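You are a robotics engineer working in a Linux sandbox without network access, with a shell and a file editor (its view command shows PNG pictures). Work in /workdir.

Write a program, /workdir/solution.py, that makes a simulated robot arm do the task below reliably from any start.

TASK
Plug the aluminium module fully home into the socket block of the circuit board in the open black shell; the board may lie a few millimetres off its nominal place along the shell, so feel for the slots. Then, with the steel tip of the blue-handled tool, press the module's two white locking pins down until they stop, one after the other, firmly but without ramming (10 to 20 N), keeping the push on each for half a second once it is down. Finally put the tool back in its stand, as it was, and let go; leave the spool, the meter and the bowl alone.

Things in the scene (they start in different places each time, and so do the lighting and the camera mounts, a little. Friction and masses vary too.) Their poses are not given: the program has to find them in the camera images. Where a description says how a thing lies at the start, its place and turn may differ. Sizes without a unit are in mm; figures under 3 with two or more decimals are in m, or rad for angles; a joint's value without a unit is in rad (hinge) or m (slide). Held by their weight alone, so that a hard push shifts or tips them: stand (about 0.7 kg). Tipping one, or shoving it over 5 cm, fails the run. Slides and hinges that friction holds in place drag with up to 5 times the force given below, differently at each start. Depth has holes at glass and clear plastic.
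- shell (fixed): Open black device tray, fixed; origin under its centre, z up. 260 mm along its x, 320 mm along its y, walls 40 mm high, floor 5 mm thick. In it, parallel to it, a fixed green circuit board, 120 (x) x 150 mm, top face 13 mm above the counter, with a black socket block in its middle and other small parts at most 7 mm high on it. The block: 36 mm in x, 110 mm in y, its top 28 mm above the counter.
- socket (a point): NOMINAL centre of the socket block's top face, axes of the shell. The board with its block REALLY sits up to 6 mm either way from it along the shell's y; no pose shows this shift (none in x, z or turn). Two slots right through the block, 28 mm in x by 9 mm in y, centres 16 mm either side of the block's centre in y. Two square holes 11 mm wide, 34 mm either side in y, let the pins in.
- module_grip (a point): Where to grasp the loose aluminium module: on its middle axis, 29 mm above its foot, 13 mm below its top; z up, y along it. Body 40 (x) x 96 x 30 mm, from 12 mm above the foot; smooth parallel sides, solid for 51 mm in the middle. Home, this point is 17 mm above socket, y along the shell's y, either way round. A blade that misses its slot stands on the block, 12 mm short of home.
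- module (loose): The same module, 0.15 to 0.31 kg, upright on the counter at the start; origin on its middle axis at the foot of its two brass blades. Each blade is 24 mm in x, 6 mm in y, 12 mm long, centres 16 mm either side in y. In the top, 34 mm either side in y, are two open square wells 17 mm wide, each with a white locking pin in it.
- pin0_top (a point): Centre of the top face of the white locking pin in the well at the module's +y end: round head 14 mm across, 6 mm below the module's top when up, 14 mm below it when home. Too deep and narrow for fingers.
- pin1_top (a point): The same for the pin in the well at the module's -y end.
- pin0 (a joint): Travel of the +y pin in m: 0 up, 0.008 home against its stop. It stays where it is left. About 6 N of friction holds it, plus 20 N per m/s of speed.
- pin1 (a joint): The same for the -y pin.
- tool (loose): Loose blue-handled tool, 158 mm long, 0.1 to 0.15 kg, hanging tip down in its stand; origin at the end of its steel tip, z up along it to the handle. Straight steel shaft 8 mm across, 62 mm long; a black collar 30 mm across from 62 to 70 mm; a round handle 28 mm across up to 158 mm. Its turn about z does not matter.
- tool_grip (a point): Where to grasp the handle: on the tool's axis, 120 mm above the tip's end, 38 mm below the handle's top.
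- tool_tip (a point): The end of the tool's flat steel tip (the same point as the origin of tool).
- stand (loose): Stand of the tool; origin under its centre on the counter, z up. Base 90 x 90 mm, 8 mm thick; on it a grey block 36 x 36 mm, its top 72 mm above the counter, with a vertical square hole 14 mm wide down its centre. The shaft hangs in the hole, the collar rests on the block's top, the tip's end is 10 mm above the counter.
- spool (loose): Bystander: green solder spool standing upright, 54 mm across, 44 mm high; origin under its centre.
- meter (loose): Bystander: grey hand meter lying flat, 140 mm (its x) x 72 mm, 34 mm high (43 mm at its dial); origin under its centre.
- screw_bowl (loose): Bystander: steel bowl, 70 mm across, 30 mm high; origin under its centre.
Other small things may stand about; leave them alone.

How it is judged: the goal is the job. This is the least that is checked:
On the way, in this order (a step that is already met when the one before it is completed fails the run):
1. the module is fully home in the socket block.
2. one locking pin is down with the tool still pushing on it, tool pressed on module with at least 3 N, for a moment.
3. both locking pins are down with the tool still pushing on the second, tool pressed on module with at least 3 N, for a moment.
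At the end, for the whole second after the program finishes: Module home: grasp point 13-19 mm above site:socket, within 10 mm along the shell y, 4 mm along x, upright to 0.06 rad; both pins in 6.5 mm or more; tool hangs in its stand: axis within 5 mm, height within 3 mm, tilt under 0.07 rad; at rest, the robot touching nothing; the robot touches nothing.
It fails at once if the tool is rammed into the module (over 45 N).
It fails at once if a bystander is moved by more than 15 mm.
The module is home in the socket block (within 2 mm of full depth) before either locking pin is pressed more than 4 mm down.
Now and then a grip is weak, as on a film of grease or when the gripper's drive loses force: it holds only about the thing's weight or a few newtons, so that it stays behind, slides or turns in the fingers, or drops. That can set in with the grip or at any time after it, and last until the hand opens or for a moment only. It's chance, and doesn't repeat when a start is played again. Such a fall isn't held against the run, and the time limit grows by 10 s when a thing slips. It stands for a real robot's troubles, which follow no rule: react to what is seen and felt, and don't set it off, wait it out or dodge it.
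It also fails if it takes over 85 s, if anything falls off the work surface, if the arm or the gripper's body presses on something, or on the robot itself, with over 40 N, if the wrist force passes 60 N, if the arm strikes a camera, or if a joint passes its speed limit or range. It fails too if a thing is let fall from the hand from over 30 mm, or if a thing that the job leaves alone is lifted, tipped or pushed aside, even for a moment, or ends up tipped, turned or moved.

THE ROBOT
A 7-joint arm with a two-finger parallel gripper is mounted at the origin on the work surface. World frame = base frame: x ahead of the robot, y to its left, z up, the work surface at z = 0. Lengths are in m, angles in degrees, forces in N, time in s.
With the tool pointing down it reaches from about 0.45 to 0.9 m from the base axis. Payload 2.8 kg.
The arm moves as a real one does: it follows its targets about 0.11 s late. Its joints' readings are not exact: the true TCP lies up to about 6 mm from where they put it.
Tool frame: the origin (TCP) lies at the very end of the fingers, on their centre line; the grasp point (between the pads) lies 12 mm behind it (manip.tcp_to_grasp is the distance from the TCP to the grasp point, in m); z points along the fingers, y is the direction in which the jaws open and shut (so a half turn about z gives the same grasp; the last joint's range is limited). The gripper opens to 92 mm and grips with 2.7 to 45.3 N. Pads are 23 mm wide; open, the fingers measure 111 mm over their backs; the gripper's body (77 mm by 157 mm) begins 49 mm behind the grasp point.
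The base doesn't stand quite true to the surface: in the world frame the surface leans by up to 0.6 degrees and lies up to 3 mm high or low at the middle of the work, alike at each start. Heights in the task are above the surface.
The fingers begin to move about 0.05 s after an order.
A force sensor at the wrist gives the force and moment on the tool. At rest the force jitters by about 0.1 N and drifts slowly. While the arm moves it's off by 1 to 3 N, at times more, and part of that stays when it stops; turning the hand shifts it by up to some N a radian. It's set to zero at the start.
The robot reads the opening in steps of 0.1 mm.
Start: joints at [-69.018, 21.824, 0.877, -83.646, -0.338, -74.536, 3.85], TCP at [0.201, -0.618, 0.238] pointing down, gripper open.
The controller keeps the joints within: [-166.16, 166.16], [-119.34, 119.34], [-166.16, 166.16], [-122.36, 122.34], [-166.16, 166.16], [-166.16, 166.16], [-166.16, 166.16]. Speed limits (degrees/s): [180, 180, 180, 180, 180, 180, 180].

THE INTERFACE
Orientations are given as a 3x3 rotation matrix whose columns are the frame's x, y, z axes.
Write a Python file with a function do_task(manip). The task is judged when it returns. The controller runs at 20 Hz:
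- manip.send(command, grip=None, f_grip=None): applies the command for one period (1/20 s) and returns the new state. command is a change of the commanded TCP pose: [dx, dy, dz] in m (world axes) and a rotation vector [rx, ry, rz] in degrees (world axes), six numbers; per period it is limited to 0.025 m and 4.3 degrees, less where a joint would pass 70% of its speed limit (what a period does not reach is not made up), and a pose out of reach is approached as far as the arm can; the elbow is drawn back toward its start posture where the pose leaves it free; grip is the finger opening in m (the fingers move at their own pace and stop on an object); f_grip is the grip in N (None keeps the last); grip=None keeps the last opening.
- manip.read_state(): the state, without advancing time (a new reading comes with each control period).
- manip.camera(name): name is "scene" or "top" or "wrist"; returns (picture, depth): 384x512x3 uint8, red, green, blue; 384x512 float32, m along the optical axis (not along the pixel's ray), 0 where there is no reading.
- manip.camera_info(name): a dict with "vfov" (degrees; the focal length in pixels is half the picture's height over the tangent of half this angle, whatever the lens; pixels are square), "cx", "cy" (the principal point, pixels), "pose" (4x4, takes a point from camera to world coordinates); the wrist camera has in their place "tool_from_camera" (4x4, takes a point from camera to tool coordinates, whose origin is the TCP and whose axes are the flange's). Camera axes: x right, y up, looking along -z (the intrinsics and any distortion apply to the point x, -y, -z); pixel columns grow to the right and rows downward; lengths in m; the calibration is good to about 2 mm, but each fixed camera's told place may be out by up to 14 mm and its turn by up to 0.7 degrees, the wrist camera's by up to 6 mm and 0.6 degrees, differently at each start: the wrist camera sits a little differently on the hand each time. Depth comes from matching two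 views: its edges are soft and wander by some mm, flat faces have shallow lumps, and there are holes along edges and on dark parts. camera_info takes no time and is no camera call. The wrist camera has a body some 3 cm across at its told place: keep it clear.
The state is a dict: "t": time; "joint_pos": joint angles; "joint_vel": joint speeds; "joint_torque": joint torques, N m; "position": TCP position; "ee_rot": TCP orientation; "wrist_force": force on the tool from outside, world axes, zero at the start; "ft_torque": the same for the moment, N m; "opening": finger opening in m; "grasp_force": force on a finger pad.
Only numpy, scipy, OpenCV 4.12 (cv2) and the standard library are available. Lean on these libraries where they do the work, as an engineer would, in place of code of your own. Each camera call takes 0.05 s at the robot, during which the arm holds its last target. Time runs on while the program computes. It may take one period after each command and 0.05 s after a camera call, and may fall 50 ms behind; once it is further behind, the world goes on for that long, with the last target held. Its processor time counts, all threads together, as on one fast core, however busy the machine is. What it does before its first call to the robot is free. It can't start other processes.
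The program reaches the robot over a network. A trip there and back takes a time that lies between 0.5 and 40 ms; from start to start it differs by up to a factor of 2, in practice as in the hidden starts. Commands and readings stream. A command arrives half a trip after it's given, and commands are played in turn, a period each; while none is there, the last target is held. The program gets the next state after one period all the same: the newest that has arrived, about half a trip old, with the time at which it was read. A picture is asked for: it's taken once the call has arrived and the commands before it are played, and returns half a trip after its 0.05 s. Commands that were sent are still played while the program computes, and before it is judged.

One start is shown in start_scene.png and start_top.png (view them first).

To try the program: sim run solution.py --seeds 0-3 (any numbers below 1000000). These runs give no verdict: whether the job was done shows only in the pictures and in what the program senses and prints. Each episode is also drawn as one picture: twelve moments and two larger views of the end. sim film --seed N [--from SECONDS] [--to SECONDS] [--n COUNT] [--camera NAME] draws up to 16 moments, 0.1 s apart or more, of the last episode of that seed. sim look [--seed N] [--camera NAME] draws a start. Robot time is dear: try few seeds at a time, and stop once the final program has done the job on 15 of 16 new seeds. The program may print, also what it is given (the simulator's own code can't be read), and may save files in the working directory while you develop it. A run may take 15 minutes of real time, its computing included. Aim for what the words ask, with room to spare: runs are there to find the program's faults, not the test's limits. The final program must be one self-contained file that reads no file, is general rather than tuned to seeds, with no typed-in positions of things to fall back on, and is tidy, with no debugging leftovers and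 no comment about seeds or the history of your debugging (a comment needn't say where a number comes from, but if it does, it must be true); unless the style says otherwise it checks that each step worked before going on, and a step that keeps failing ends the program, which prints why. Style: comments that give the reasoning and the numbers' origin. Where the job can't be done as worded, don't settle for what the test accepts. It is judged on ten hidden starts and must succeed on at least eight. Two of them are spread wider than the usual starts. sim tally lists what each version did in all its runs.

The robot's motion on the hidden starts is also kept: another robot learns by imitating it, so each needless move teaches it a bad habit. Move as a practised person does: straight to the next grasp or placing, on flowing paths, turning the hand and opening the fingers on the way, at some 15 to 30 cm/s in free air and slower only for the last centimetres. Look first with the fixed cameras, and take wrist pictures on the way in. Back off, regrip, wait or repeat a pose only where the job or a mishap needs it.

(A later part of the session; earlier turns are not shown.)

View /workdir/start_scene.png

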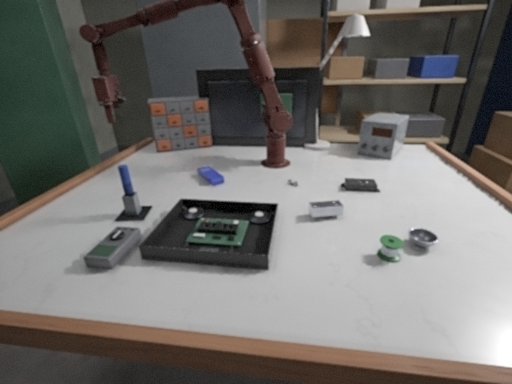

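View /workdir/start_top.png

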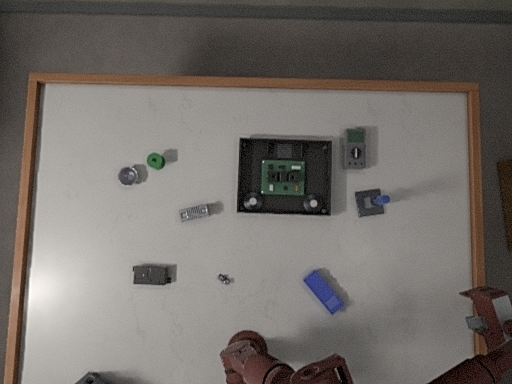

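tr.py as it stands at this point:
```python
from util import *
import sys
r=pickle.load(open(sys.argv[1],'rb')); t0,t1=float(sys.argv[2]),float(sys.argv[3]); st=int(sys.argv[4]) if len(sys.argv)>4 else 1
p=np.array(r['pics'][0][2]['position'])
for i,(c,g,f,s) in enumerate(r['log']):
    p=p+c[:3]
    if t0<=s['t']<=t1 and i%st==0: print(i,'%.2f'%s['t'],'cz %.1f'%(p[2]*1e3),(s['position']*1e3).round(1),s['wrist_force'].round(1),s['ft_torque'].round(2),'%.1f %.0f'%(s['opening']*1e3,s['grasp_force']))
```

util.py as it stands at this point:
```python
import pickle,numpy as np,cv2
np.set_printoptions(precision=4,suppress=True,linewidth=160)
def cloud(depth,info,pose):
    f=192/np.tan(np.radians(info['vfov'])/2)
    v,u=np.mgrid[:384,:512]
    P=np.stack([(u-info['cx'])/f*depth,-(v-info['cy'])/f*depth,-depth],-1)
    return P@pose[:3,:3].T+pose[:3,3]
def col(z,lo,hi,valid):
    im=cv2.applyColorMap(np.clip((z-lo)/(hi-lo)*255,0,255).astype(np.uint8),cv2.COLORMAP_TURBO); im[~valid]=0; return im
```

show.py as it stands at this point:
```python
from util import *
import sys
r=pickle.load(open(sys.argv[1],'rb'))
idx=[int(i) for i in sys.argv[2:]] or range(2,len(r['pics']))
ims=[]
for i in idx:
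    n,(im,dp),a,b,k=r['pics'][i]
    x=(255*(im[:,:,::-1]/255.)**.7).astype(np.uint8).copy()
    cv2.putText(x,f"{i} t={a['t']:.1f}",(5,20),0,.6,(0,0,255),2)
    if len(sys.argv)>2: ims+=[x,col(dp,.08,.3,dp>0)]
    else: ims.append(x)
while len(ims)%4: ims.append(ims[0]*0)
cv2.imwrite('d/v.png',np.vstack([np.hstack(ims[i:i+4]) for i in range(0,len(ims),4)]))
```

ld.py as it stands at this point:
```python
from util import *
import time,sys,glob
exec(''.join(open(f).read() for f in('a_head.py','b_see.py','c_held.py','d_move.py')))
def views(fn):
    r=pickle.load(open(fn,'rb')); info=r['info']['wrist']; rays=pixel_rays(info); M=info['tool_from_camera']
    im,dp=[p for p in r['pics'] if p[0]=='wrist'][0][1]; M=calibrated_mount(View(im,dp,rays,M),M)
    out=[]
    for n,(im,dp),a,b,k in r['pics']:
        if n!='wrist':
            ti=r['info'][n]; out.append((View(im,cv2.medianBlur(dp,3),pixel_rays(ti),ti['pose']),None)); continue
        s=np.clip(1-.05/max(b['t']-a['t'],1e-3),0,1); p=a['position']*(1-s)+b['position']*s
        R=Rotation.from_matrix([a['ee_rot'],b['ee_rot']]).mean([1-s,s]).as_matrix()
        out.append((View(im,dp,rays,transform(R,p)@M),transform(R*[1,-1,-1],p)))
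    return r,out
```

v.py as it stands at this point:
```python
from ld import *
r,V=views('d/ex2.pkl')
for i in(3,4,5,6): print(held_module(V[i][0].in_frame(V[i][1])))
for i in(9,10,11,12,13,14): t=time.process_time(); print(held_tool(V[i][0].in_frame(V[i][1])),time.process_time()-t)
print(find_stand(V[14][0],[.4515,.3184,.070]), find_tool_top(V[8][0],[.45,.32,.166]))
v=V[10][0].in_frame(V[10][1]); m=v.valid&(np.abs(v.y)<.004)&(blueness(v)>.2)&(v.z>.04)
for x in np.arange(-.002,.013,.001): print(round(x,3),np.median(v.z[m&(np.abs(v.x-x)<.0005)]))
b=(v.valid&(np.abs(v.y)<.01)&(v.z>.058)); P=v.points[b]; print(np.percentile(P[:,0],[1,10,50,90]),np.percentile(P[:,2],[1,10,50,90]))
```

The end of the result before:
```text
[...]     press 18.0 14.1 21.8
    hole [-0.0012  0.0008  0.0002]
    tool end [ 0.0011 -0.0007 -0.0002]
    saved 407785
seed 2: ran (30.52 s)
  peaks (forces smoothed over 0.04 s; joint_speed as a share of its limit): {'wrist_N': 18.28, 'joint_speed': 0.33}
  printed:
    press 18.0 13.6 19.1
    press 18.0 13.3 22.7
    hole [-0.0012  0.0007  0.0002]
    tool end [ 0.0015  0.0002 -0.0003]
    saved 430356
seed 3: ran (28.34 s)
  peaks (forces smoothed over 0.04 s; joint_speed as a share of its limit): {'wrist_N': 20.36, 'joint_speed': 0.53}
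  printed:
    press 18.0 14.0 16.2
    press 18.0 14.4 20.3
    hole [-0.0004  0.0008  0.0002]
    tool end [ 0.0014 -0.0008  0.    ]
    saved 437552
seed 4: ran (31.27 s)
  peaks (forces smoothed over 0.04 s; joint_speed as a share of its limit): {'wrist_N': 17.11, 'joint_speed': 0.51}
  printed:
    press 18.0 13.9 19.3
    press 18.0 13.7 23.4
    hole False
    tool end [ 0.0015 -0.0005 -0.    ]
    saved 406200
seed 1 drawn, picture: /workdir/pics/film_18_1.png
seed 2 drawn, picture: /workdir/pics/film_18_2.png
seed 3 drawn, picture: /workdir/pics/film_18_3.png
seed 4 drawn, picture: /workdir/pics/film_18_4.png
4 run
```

```bash
cd /workdir; sim run dev.py --seeds 5-14 | grep -v drawn
```

```text
seed 5: ran (30.24 s)
  peaks (forces smoothed over 0.04 s; joint_speed as a share of its limit): {'wrist_N': 17.96, 'joint_speed': 0.18}
  printed:
    press 18.0 13.7 18.5
    press 18.0 13.9 22.6
    hole [-0.0012  0.0013  0.0001]
    tool end [ 0.0006 -0.0018 -0.0003]
    saved 424528
seed 6: ran (30.39 s)
  peaks (forces smoothed over 0.04 s; joint_speed as a share of its limit): {'wrist_N': 17.96, 'joint_speed': 0.48}
  printed:
    press 18.0 13.6 17.9
    press 18.0 13.6 22.2
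    hole [ 0.0005 -0.0003  0.0004]
    tool end [ 0.0018 -0.0004  0.0001]
    saved 441062
seed 7: ran (31.63 s)
  peaks (forces smoothed over 0.04 s; joint_speed as a share of its limit): {'wrist_N': 16.91, 'joint_speed': 0.52}
  printed:
    press 18.0 13.3 19.2
    press 18.0 13.0 23.4
    hole [-0.0016  0.0008  0.0001]
    tool end [ 0.0012 -0.     -0.0002]
    saved 398289
seed 8: ran (28.75 s)
  peaks (forces smoothed over 0.04 s; joint_speed as a share of its limit): {'wrist_N': 19.31, 'joint_speed': 0.47}
  printed:
    press 18.0 14.3 17.0
    press 18.0 14.7 21.0
    hole [-0.0011  0.0007  0.0003]
    tool end [ 0.0012 -0.0004 -0.0002]
    saved 444359
seed 9: ran (5.48 s)
  peaks (forces smoothed over 0.04 s; joint_speed as a share of its limit): {'wrist_N': 2.45, 'joint_speed': 0.56}
  printed:
    Stopped: it slipped out of the fingers 3.5167
    saved 427831
seed 10: ran (27.87 s)
  peaks (forces smoothed over 0.04 s; joint_speed as a share of its limit): {'wrist_N': 18.43, 'joint_speed': 0.25}
  printed:
    press 18.0 14.1 16.3
    press 18.0 13.9 20.4
    hole [-0.0016 -0.0002  0.0002]
    tool end [ 0.      0.0014 -0.0001]
    saved 444377
seed 11: ran (30.71 s)
  peaks (forces smoothed over 0.04 s; joint_speed as a share of its limit): {'wrist_N': 20.17, 'joint_speed': 0.29}
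  printed:
    press 18.0 13.3 18.3
    press 18.0 13.0 22.2
    hole [-0.0007 -0.0004 -0.0002]
    tool end [ 0.0013  0.0019 -0.0002]
    saved 411446
seed 12: ran (14.88 s)
  peaks (forces smoothed over 0.04 s; joint_speed as a share of its limit): {'wrist_N': 13.92, 'joint_speed': 0.44}
  printed:
    Stopped: it slipped out of the fingers 12.9333
    saved 428729
seed 13: ran (30.32 s)
  peaks (forces smoothed over 0.04 s; joint_speed as a share of its limit): {'wrist_N': 18.18, 'joint_speed': 0.24}
  printed:
    press 18.0 13.8 19.0
    press 18.0 14.0 22.6
    hole [-0.0019  0.001  -0.0002]
    tool end [ 0.0006 -0.0021 -0.0003]
    saved 445485
seed 14: ran (30.19 s)
  peaks (forces smoothed over 0.04 s; joint_speed as a share of its limit): {'wrist_N': 19.04, 'joint_speed': 0.52}
  printed:
    press 18.0 14.3 17.7
    press 18.0 14.7 21.8
    hole [-0.0008  0.0005  0.0003]
    tool end [ 0.0008 -0.0006 -0.0003]
    saved 443146
10 run
```

```bash
cd /workdir; python3 tr.py d/run_427831.pkl 2.6 4.2; echo; python3 tr.py d/run_428729.pkl 11.8 13.5; cat > fr.py <<'E'
from util import *
import glob,sys,os
for fn in sorted(glob.glob('d/run_*.pkl'),key=os.path.getmtime):
    r=pickle.load(open(fn,'rb')); S=[l[3] for l in r['log']]
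    t=np.array([s['t'] for s in S]);z=np.array([s['position'][2] for s in S]);F=np.array([s['wrist_force'] for s in S]);o=np.array([s['opening'] for s in S]);g=np.array([s['grasp_force'] for s in S])
    v=np.gradient(z,t); m=(o<.03)&(o>.02)&(F[:,2]>3)&(v<-.003)&(z>.135)
    h=((abs(o-.04)<.001)|(abs(o-.0275)<.001)); h=h&np.roll(h,3)&np.roll(h,-3)
    print(fn,'drag',np.median(F[m,2]).round(1) if m.any() else None,'min grip',g[h].min().round(1) if h.any() else None,'lat',np.abs(F[:,:2]).max().round(1), 'j7',np.abs([s['joint_pos'][6] for s in S]).max().round())
E
python3 fr.py; python3 show.py d/run_427831.pkl; cp d/v.png d/v2.png;  python3 show.py d/run_428729.pkl; python3 -c "
import cv2,numpy as np;cv2.imwrite('d/v.png',np.vstack([cv2.imread('d/v2.png'),cv2.imread('d/v.png')]))"
```

View /workdir/d/v.png

```text
47 2.62 cz 10.6 [ 349.7 -392.    17.6] [-0.2 -0.4  0.5] [ 0.    0.03 -0.01] 66.0 0
48 2.67 cz 10.3 [ 349.1 -392.4   15.6] [-0.6 -0.5  0.4] [-0.01  0.04 -0.01] 66.0 0
49 2.72 cz 10.2 [ 349.3 -392.2   14.4] [-0.1  0.1  0.1] [-0.01  0.01  0.  ] 66.0 0
50 2.77 cz 10.2 [ 349.6 -392.1   13.8] [-0.4  0.  -0.1] [-0.  0.  0.] 66.0 0
51 2.82 cz 10.2 [ 349.9 -392.    13.6] [-0.2 -0.2  0.3] [ 0.01  0.03 -0.01] 64.1 0
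52 2.87 cz 10.2 [ 350.  -391.9   13.6] [-0.2 -0.2  0.2] [ 0.01  0.03 -0.01] 55.6 0
53 2.92 cz 10.2 [ 350.2 -391.8   13.6] [-0.2  0.1  0.1] [ 0.02  0.02 -0.03] 44.2 0
54 2.97 cz 10.2 [ 350.4 -391.7   13.5] [-0.2 -0.5  2.4] [-0.03  0.04 -0.01] 39.9 45
55 3.02 cz 10.2 [ 350.4 -391.7   13.6] [-0.5 -0.5  0.6] [-0.01  0.03 -0.01] 39.9 45
56 3.07 cz 10.3 [ 350.4 -391.7   13.6] [-0.6 -1.   0.5] [-0.05  0.08 -0.02] 39.9 45
57 3.12 cz 11.0 [ 350.5 -391.6   13.5] [-0.4 -0.6  0.6] [-0.    0.06 -0.01] 39.9 34
58 3.17 cz 13.0 [ 350.6 -391.4   13.6] [-0.8 -0.5  0.2] [-0.04  0.09  0.  ] 40.0 9
59 3.22 cz 16.6 [ 350.8 -391.2   13.5] [-0.3 -0.6  0.3] [-0.05  0.06  0.  ] 40.0 7
60 3.27 cz 22.0 [ 350.9 -390.8   14. ] [-0.1 -0.4 -1.2] [-0.01  0.02 -0.01] 40.0 7
61 3.32 cz 29.1 [ 351.  -390.1   16.2] [ 0.6 -1.1 -0.3] [-0.08 -0.04 -0.02] 40.0 7
62 3.37 cz 37.3 [ 350.4 -388.5   20.3] [-0.9 -0.1  0.1] [-0.    0.04  0.02] 40.0 7
63 3.42 cz 46.0 [ 350.1 -387.4   26.6] [-0.4  0.1 -1.3] [-0.01  0.02  0.  ] 40.0 7
64 3.47 cz 54.5 [ 350.4 -387.2   34.5] [-1.6 -0.5 -2.4] [ 0.05  0.04 -0.  ] 39.7 7
65 3.52 cz 62.1 [ 351.1 -387.5   43.2] [-2.1 -1.2 -0. ] [-0.02  0.01 -0.01] 31.0 0
66 3.57 cz 68.3 [ 351.7 -387.8   51.9] [ 0.4 -0.6 -0.7] [-0.01  0.02 -0.  ] 27.1 0
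67 3.62 cz 72.8 [ 352.2 -387.8   59.9] [-0.6 -0.6  0.6] [-0.01  0.02 -0.  ] 25.7 0
68 3.67 cz 75.6 [ 352.7 -387.7   66.8] [-0.9 -0.4  0.4] [ 0.01  0.01 -0.01] 25.3 0
69 3.72 cz 77.0 [ 353.3 -387.6   72.4] [-0.8 -1.8  0.3] [-0.    0.02  0.  ] 25.0 0
70 3.77 cz 77.4 [ 353.9 -387.    76.3] [-0.2 -0.9 -0.1] [ 0.    0.01 -0.01] 25.0 0
71 3.82 cz 77.4 [ 354.4 -385.9   78.7] [-0.5 -0.6 -0. ] [-0.01  0.06 -0.01] 25.0 0
72 3.87 cz 77.4 [ 356.4 -384.    80.6] [-1.9 -2.3  1.3] [-0.1   0.15  0.01] 25.0 0
73 3.92 cz 77.4 [ 362.2 -378.7   81.6] [-1.8 -2.7  0.8] [-0.1   0.11 -0.  ] 25.0 0
74 3.97 cz 77.3 [ 370.3 -370.    81.6] [-0.5 -1.4 -1.2] [-0.06  0.04 -0.01] 25.0 0
75 4.02 cz 77.3 [ 379.1 -359.    81.3] [-0.5 -0.  -0.7] [-0.03  0.04 -0.01] 25.0 0

226 11.83 cz 114.0 [360.9 339.3 119.9] [-0.6 -0.3  0.1] [ 0.01 -0.01  0.01] 60.0 0
227 11.88 cz 113.9 [361.  339.1 118.4] [-0.1  0.3 -0.1] [-0.01 -0.01 -0.  ] 60.0 0
228 11.93 cz 113.9 [361.1 339.  117.6] [-0.1  0.2  0. ] [-0.02 -0.   -0.01] 60.0 0
229 11.98 cz 113.9 [361.1 339.  117.3] [ 0.1 -0.1  0.3] [-0.02 -0.02  0.01] 60.0 0
230 12.03 cz 113.9 [360.9 338.9 117. ] [-0.2  0.   0.5] [-0.02 -0.    0.  ] 57.0 0
231 12.08 cz 113.9 [360.7 338.7 116.8] [-0.3 -0.2 -0.1] [-0.01 -0.02  0.01] 47.9 0
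232 12.13 cz 113.9 [360.4 338.5 116.6] [0.  0.1 0.5] [-0.   -0.01  0.  ] 36.2 0
233 12.18 cz 113.9 [360.2 338.4 116.4] [-0.1  0.2 -0.4] [-0.    0.02 -0.01] 27.1 45
234 12.23 cz 113.9 [360.2 338.4 116.4] [-0.2  0.1  1.2] [ 0.03 -0.01 -0.01] 27.0 45
235 12.28 cz 114.0 [360.2 338.4 116.4] [-0.2 -0.   0.8] [-0.   -0.01 -0.03] 27.0 45
236 12.33 cz 114.6 [360.2 338.4 116.4] [-0.2 -0.1  0.4] [-0.03  0.02  0.  ] 27.0 45
237 12.38 cz 116.2 [360.2 338.5 116.5] [-0.4 -0.1 -1.3] [-0.02  0.03 -0.01] 27.2 19
238 12.43 cz 118.9 [360.2 338.6 116.9] [-0.7 -0.1 -1. ] [-0.01  0.04  0.01] 27.6 10
239 12.48 cz 123.0 [360.4 338.8 118. ] [-0.3  0.5 -0.7] [0.   0.02 0.  ] 27.6 9
240 12.53 cz 128.4 [360.4 338.8 119.9] [ 0.2  0.8 -1.2] [-0.02  0.01  0.  ] 27.6 9
241 12.58 cz 135.1 [360.5 338.9 123.5] [-0.7  1.8 -0.6] [ 0.01  0.04 -0.02] 27.6 9
242 12.63 cz 142.6 [360.7 339.  128.7] [-0.1  0.1 -0.8] [-0.02  0.05 -0.01] 27.6 9
243 12.68 cz 150.6 [360.9 339.3 135.2] [-0.2  0.9 -1.4] [-0.03  0.04 -0.  ] 27.6 9
244 12.73 cz 158.6 [361.1 339.5 142.7] [-1.1  0.5 -0.4] [-0.01  0.03 -0.02] 27.6 9
245 12.78 cz 166.5 [361.3 339.6 150.7] [-0.7  0.8 -0.1] [-0.01  0.01 -0.01] 27.6 9
246 12.83 cz 173.8 [361.4 339.7 158.7] [-0.7  0.3  0.3] [0.   0.02 0.01] 27.3 9
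247 12.88 cz 180.1 [361.5 339.8 166.6] [0.  0.4 1.1] [-0.01  0.01 -0.02] 23.7 0
248 12.93 cz 185.1 [361.7 340.  174.2] [-0.5  0.8  0.3] [-0.02 -0.    0.  ] 16.8 0
249 12.98 cz 188.7 [361.8 340.1 180.9] [ 0.9  0.7 -0.1] [-0.01  0.01  0.  ] 14.3 0
250 13.03 cz 191.1 [361.8 340.  186.3] [ 0.9 -0.2  0.7] [-0.02  0.    0.  ] 13.4 0
251 13.08 cz 192.2 [361.7 340.  190.5] [-0.2 -0.3  1.1] [-0.   -0.   -0.02] 13.2 0
252 13.13 cz 192.6 [361.8 339.8 193.2] [-0.3  0.7  0.3] [-0.01  0.01 -0.01] 13.0 0
253 13.18 cz 192.7 [362.2 339.  194.8] [-0.4  0.4 -0. ] [0.01 0.03 0.01] 13.0 0
254 13.23 cz 192.7 [363.4 337.2 195.5] [-0.  -0.2  0.2] [-0.    0.02 -0.01] 13.0 0
255 13.28 cz 192.6 [365.6 334.1 195.6] [-0.4  0.2 -0.5] [0.03 0.04 0.  ] 13.0 0
256 13.33 cz 192.6 [369.4 329.  195.7] [ 0.5  1.7 -0.5] [0.02 0.02 0.01] 13.0 0
257 13.38 cz 192.6 [374.8 321.9 195.8] [-0.1  1.  -0.5] [-0.    0.03 -0.02] 13.0 0
258 13.43 cz 192.6 [381.4 312.9 196. ] [ 0.3  0.9 -0.4] [ 0.01  0.01 -0.01] 13.0 0
d/run_430911.pkl drag 11.2 min grip 39.9 lat 4.6 j7 143.0
d/run_437552.pkl drag 11.0 min grip 44.9 lat 4.7 j7 119.0
d/run_407785.pkl drag 11.2 min grip 44.9 lat 3.5 j7 115.0
d/run_406200.pkl drag 11.0 min grip 44.9 lat 3.3 j7 114.0
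d/run_430356.pkl drag 10.8 min grip 44.9 lat 4.1 j7 104.0
d/run_424528.pkl drag 11.3 min grip 44.9 lat 3.4 j7 101.0
d/run_398289.pkl drag 11.1 min grip 44.9 lat 4.1 j7 127.0
d/run_444359.pkl drag 11.2 min grip 44.9 lat 4.3 j7 129.0
d/run_441062.pkl drag 11.3 min grip 10.1 lat 3.5 j7 143.0
d/run_427831.pkl drag None min grip 7.1 lat 2.7 j7 103.0
d/run_444377.pkl drag 11.0 min grip 44.9 lat 4.2 j7 81.0
d/run_428729.pkl drag None min grip 8.9 lat 4.0 j7 147.0
d/run_411446.pkl drag 11.1 min grip 45.0 lat 3.5 j7 94.0
d/run_445485.pkl drag 10.8 min grip 15.5 lat 3.4 j7 127.0
d/run_443146.pkl drag 10.6 min grip 26.1 lat 3.7 j7 120.0
```

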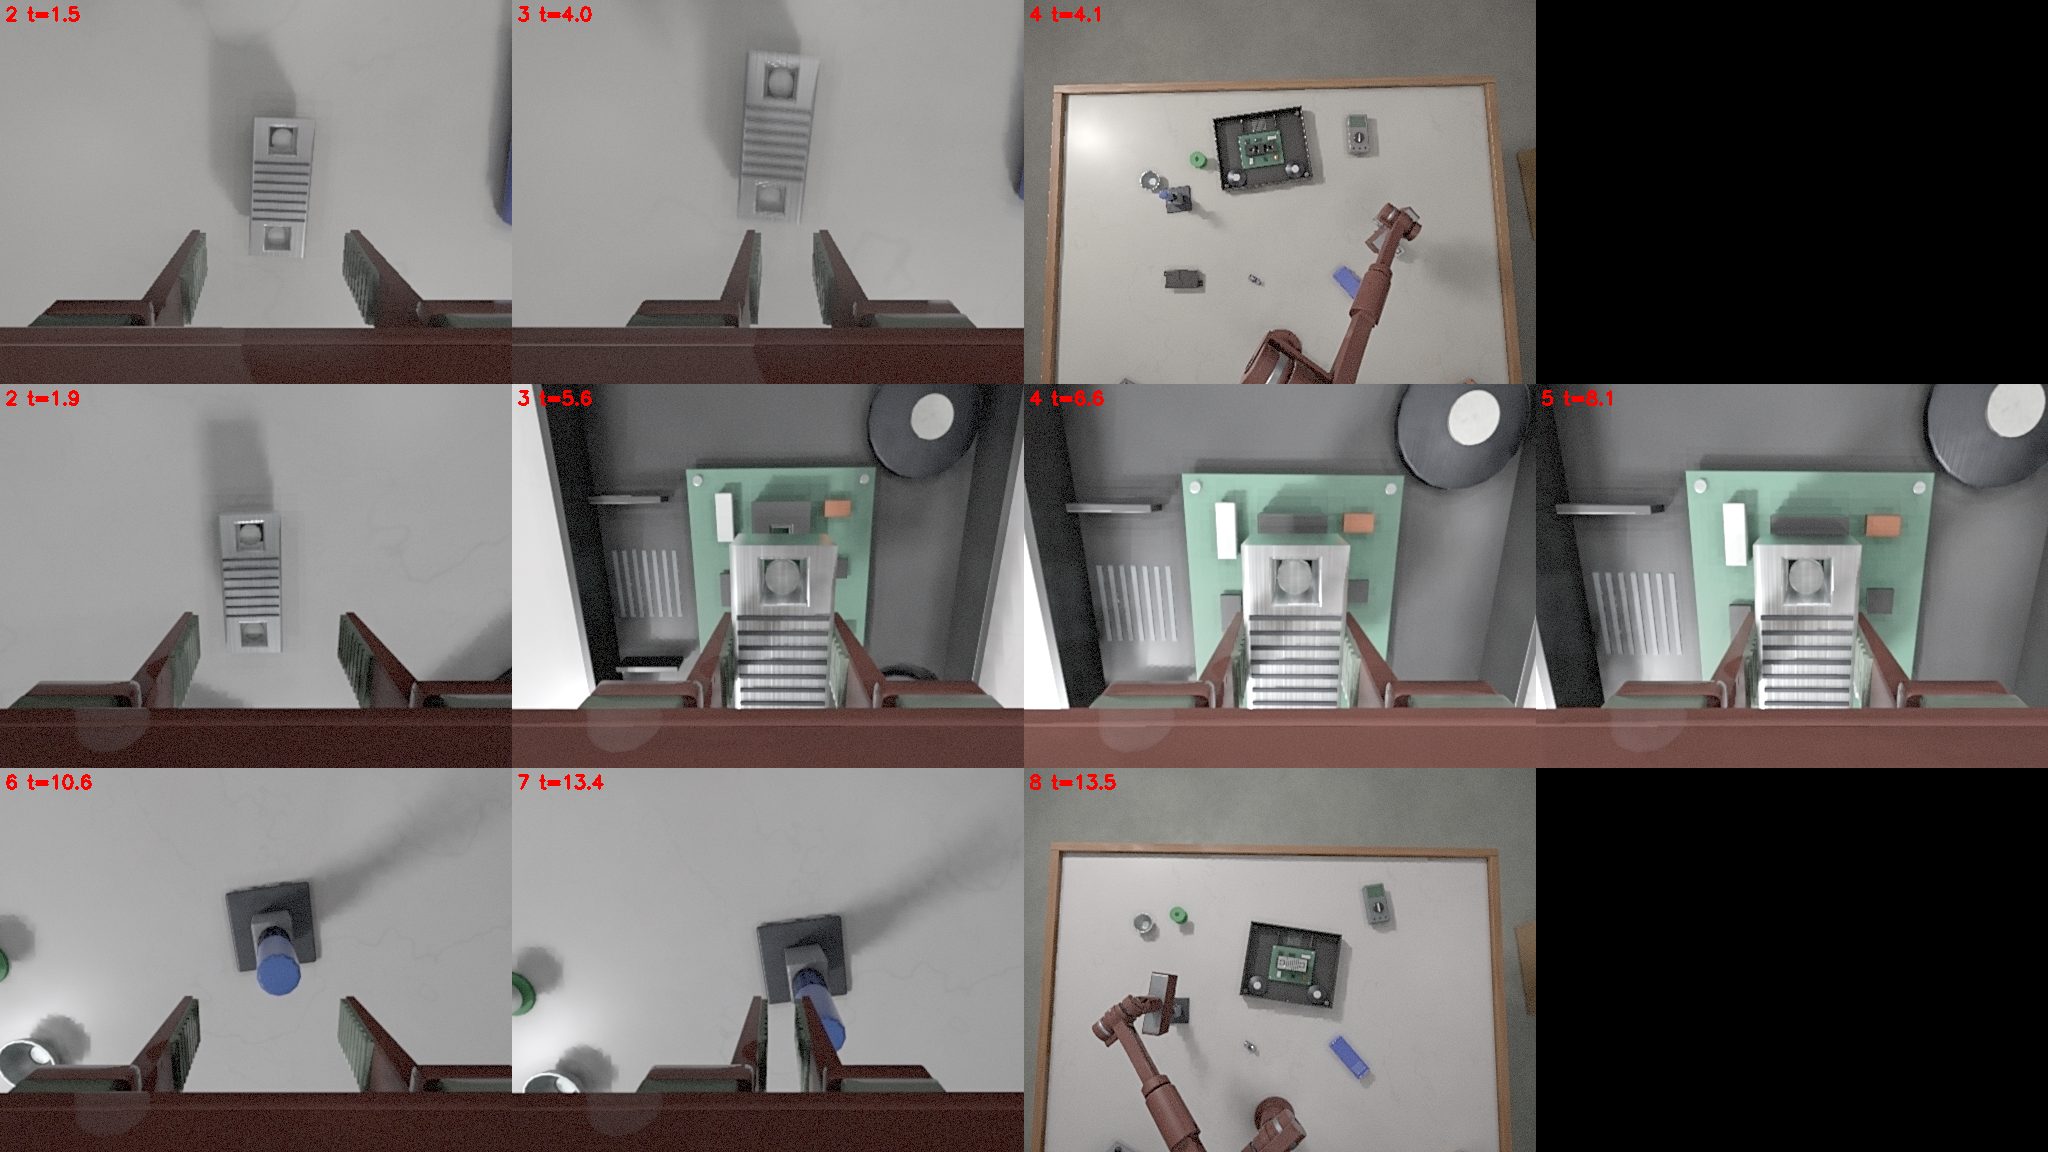

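```bash
cd /workdir; cat > ev.py <<'E'
from ld import *
for fn in sys.argv[1:]:
    r,V=views(fn); print(fn)
    last=-9
    for c,g,f,s in r['log']:
        if abs(s['grasp_force']-last)>1.5: print('  t %.2f z %.0f grip %.1f open %.1f'%(s['t'],s['position'][2]*1e3,s['grasp_force'],s['opening']*1e3),s['wrist_force'].round(1)); last=s['grasp_force']
    for (v,h),p in zip(V,r['pics']):
        if h is None or p[2]['grasp_force']<1: continue
        f=held_module if p[2]['opening']>.035 else held_tool
        print('  pic %.2f'%p[2]['t'],f(v.in_frame(h)))
E
python3 ev.py d/run_441062.pkl d/run_445485.pkl d/run_443146.pkl
```

```text
d/run_441062.pkl
  t 0.20 z 235 grip 0.0 open 91.6 [-0.  -0.1 -0. ]
  t 3.53 z 13 grip 44.9 open 39.9 [ 0.1 -0.6  0.8]
  t 8.52 z 29 grip 0.0 open 41.7 [0.  0.4 0.6]
  t 12.35 z 116 grip 45.3 open 27.2 [-0.1 -0.3 -0. ]
  t 14.78 z 198 grip 13.7 open 27.3 [-0.6 -0.5 -1.4]
  t 14.82 z 198 grip 10.4 open 27.6 [-0.4 -0.  -1.4]
  t 14.93 z 197 grip 45.0 open 27.0 [-0.6 -1.5 -0.8]
  t 27.95 z 121 grip 0.0 open 28.8 [ 0.4 -0.6  0.5]
  pic 5.78 Held(foot=array([ 0.0002, -0.0003, -0.017 ]), axis=array([-0.0055,  0.0049,  1.    ]))
  pic 6.81 Held(foot=array([ 0.0003, -0.0002, -0.017 ]), axis=array([-0.0047,  0.0029,  1.    ]))
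  pic 8.33 Held(foot=array([-0.0003, -0.0002, -0.017 ]), axis=array([0.0021, 0.0027, 1.    ]))
  pic 13.10 Held(foot=array([-0.0021,  0.0009, -0.1062]), axis=array([-0.0048, -0.0089,  0.9999]))
  pic 14.93 Held(foot=array([-0.0006,  0.001 , -0.1116]), axis=array([-0.013 , -0.0084,  0.9999]))
  pic 17.86 Held(foot=array([-0.0003,  0.0005, -0.1114]), axis=array([-0.0152, -0.0057,  0.9999]))
  pic 22.09 Held(foot=array([-0.0008,  0.0005, -0.1112]), axis=array([-0.0116, -0.0049,  0.9999]))
  pic 25.17 Held(foot=array([-0.0005,  0.0006, -0.1113]), axis=array([-0.0137, -0.0062,  0.9999]))
d/run_445485.pkl
  t 0.19 z 235 grip 0.0 open 91.6 [0.3 0.1 0. ]
  t 5.32 z 15 grip 44.9 open 39.9 [ 0.4 -0.1 -0.6]
  t 6.97 z 81 grip 33.7 open 39.9 [-1.7 -0.5 -2.9]
  t 7.02 z 81 grip 15.5 open 40.0 [ 1.7 -2.  -2.1]
  t 7.07 z 81 grip 45.0 open 39.9 [ 0.2 -2.7 -2.7]
  t 10.01 z 31 grip 0.0 open 41.7 [0.1 0.4 0.5]
  t 13.44 z 111 grip 45.2 open 27.2 [-0.1  0.4  2.6]
  t 27.88 z 111 grip 0.0 open 28.8 [ 0.3 -0.1  1.8]
  pic 7.32 Held(foot=array([-0.0007, -0.0005, -0.0192]), axis=array([-0.0135,  0.0047,  0.9999]))
  pic 8.34 Held(foot=array([-0.0008, -0.0005, -0.0191]), axis=array([-0.0126,  0.0048,  0.9999]))
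  pic 9.82 Held(foot=array([-0.0011, -0.0005, -0.019 ]), axis=array([-0.0066,  0.0053,  1.    ]))
  pic 14.19 Held(foot=array([-0.0018, -0.0017, -0.1069]), axis=array([-0.0031,  0.0127,  0.9999]))
  pic 15.88 Held(foot=array([-0.0015, -0.0012, -0.107 ]), axis=array([-0.0059,  0.0097,  0.9999]))
  pic 18.95 Held(foot=array([-0.0014, -0.0013, -0.1067]), axis=array([-0.0061,  0.0107,  0.9999]))
  pic 22.52 Held(foot=array([-0.0022, -0.002 , -0.1067]), axis=array([0.0006, 0.0161, 0.9999]))
  pic 25.00 Held(foot=array([-0.0016, -0.0015, -0.1069]), axis=array([-0.0043,  0.0115,  0.9999]))
d/run_443146.pkl
  t 0.20 z 235 grip 0.0 open 91.6 [ 0.4  0.1 -0. ]
  t 3.48 z 14 grip 45.0 open 39.9 [0.6 0.2 2.2]
  t 5.72 z 81 grip 37.6 open 39.9 [-0.3 -0.1 -2.6]
  t 5.77 z 80 grip 26.1 open 39.9 [-0.6  0.8 -1.9]
  t 5.82 z 80 grip 45.0 open 39.9 [ 0.2 -0.5 -5.6]
  t 8.18 z 32 grip 0.0 open 40.8 [0.6 0.9 1.2]
  t 12.12 z 115 grip 1.8 open 28.0 [-0.5  0.2  1.3]
  t 12.17 z 115 grip 44.9 open 27.0 [0.  0.3 1. ]
  t 27.69 z 115 grip 0.0 open 27.9 [0.4 0.1 1.1]
  pic 5.43 Held(foot=array([ 0.0013,  0.0001, -0.0173]), axis=array([ 0.0149, -0.0071,  0.9999]))
  pic 6.47 Held(foot=array([ 0.0005, -0.    , -0.0201]), axis=array([ 0.0334, -0.0054,  0.9994]))
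  pic 8.00 Held(foot=array([ 0.0001,  0.    , -0.02  ]), axis=array([ 0.0376, -0.0043,  0.9993]))
  pic 12.92 Held(foot=array([-0.002 ,  0.0001, -0.1071]), axis=array([-0.0081, -0.0007,  1.    ]))
  pic 14.76 Held(foot=array([-0.0024, -0.0001, -0.107 ]), axis=array([-0.005 ,  0.0005,  1.    ]))
  pic 17.59 Held(foot=array([-0.003 , -0.0013, -0.1068]), axis=array([-0.001 ,  0.0109,  0.9999]))
  pic 21.73 Held(foot=array([-0.0032, -0.0004, -0.1068]), axis=array([0.0018, 0.0026, 1.    ]))
  pic 24.86 Held(foot=array([-0.0022,  0.0001, -0.1071]), axis=array([-0.0068, -0.0007,  1.    ]))
```

```bash
cd /workdir; cat > pl.py <<'E'
from util import *
import sys
rows=[]
for fn in sys.argv[1:]:
    r=pickle.load(open(fn,'rb')); S=[l[3] for l in r['log']]
    t=np.array([s['t'] for s in S]);P=np.array([s['position'] for s in S]);F=np.array([s['wrist_force'] for s in S]);g=np.array([s['grasp_force'] for s in S])
    v=np.linalg.norm(np.diff(P,axis=0),axis=1)/np.maximum(np.diff(t),1e-3); k=1850/max(t[-1],30)
    can=np.full((420,1900,3),255,np.uint8)
    for y in range(0,401,100): cv2.line(can,(0,y),(1900,y),(210,210,210))
    for x in range(0,int(t[-1])+1,2): cv2.line(can,(int(x*k),0),(int(x*k),400),(230,230,230)); cv2.putText(can,str(x),(int(x*k),415),0,.4,(0,0,0))
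    for tt,y,c in((t[1:],v*1000,(255,0,0)),(t,P[:,2]*1000,(0,150,0)),(t,F[:,2]*10,(0,0,255)),(t,g*8,(200,200,0))):
        cv2.polylines(can,[np.c_[tt*k,400-y].astype(np.int32)],False,c,1,cv2.LINE_AA)
    for p in r['pics']: cv2.circle(can,(int(p[2]['t']*k),10),4,(0,0,0),-1)
    rows.append(can)
cv2.imwrite('d/v2.png',np.vstack(rows))
E
python3 pl.py d/run_437552.pkl d/run_411446.pkl d/run_406200.pkl; cat > v.py <<'E'
from ld import *
for fn in glob.glob('d/run_*.pkl'):
    r,V=views(fn); o=[]
    for (v,h),p in zip(V,r['pics']):
        if h is None or p[2]['grasp_force']<1: continue
        f=held_module if p[2]['opening']>.035 else held_tool
        o.append(round(float(f(v.in_frame(h)).foot[2])*1e3,1))
    print(fn,o)
E
python3 v.py; python3 show.py d/run_406200.pkl 11 12
```

View /workdir/d/v2.png

View /workdir/d/v.png

```text
d/run_428729.pkl [-18.1, -18.1, -18.0]
d/run_430911.pkl [-17.6, -17.8, -17.8, -17.7, -106.9, -107.0, -106.7, -107.0, -106.7, -106.9]
d/run_430356.pkl [-16.0, -16.0, -15.8, -106.8, -106.9, -106.6, -106.7, -106.8]
d/run_406200.pkl [-17.2, -17.2, -17.1, -107.2, -107.1, -107.0, -107.0, -107.2]
d/run_445485.pkl [-19.2, -19.1, -19.0, -106.9, -107.0, -106.7, -106.7, -106.9]
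d/run_411446.pkl [-16.2, -16.2, -13.9, -105.6, -105.6, -105.3, -105.3, -105.6]
d/run_424528.pkl [-16.2, -16.3, -16.2, -106.4, -106.3, -106.2, -106.1, -106.4]
d/run_437552.pkl [-17.4, -17.4, -17.2, -106.9, -107.0, -106.8, -106.8, -106.9]
d/run_441062.pkl [-17.0, -17.0, -17.0, -106.2, -111.6, -111.4, -111.2, -111.3]
d/run_444359.pkl [-16.8, -16.8, -16.7, -106.7, -106.6, -106.4, -106.5, -106.7]
d/run_444377.pkl [-16.6, -16.6, -16.5, -106.6, -106.7, -106.5, -106.5, -106.7]
d/run_398289.pkl [-16.2, -16.2, -16.0, -106.9, -106.9, -106.6, -106.6, -106.9]
d/run_443146.pkl [-17.3, -20.1, -20.0, -107.1, -107.0, -106.8, -106.8, -107.1]
d/run_407785.pkl [-16.1, -16.2, -16.0, -106.6, -106.5, -106.3, -106.2, -106.6]
d/run_427831.pkl []
```

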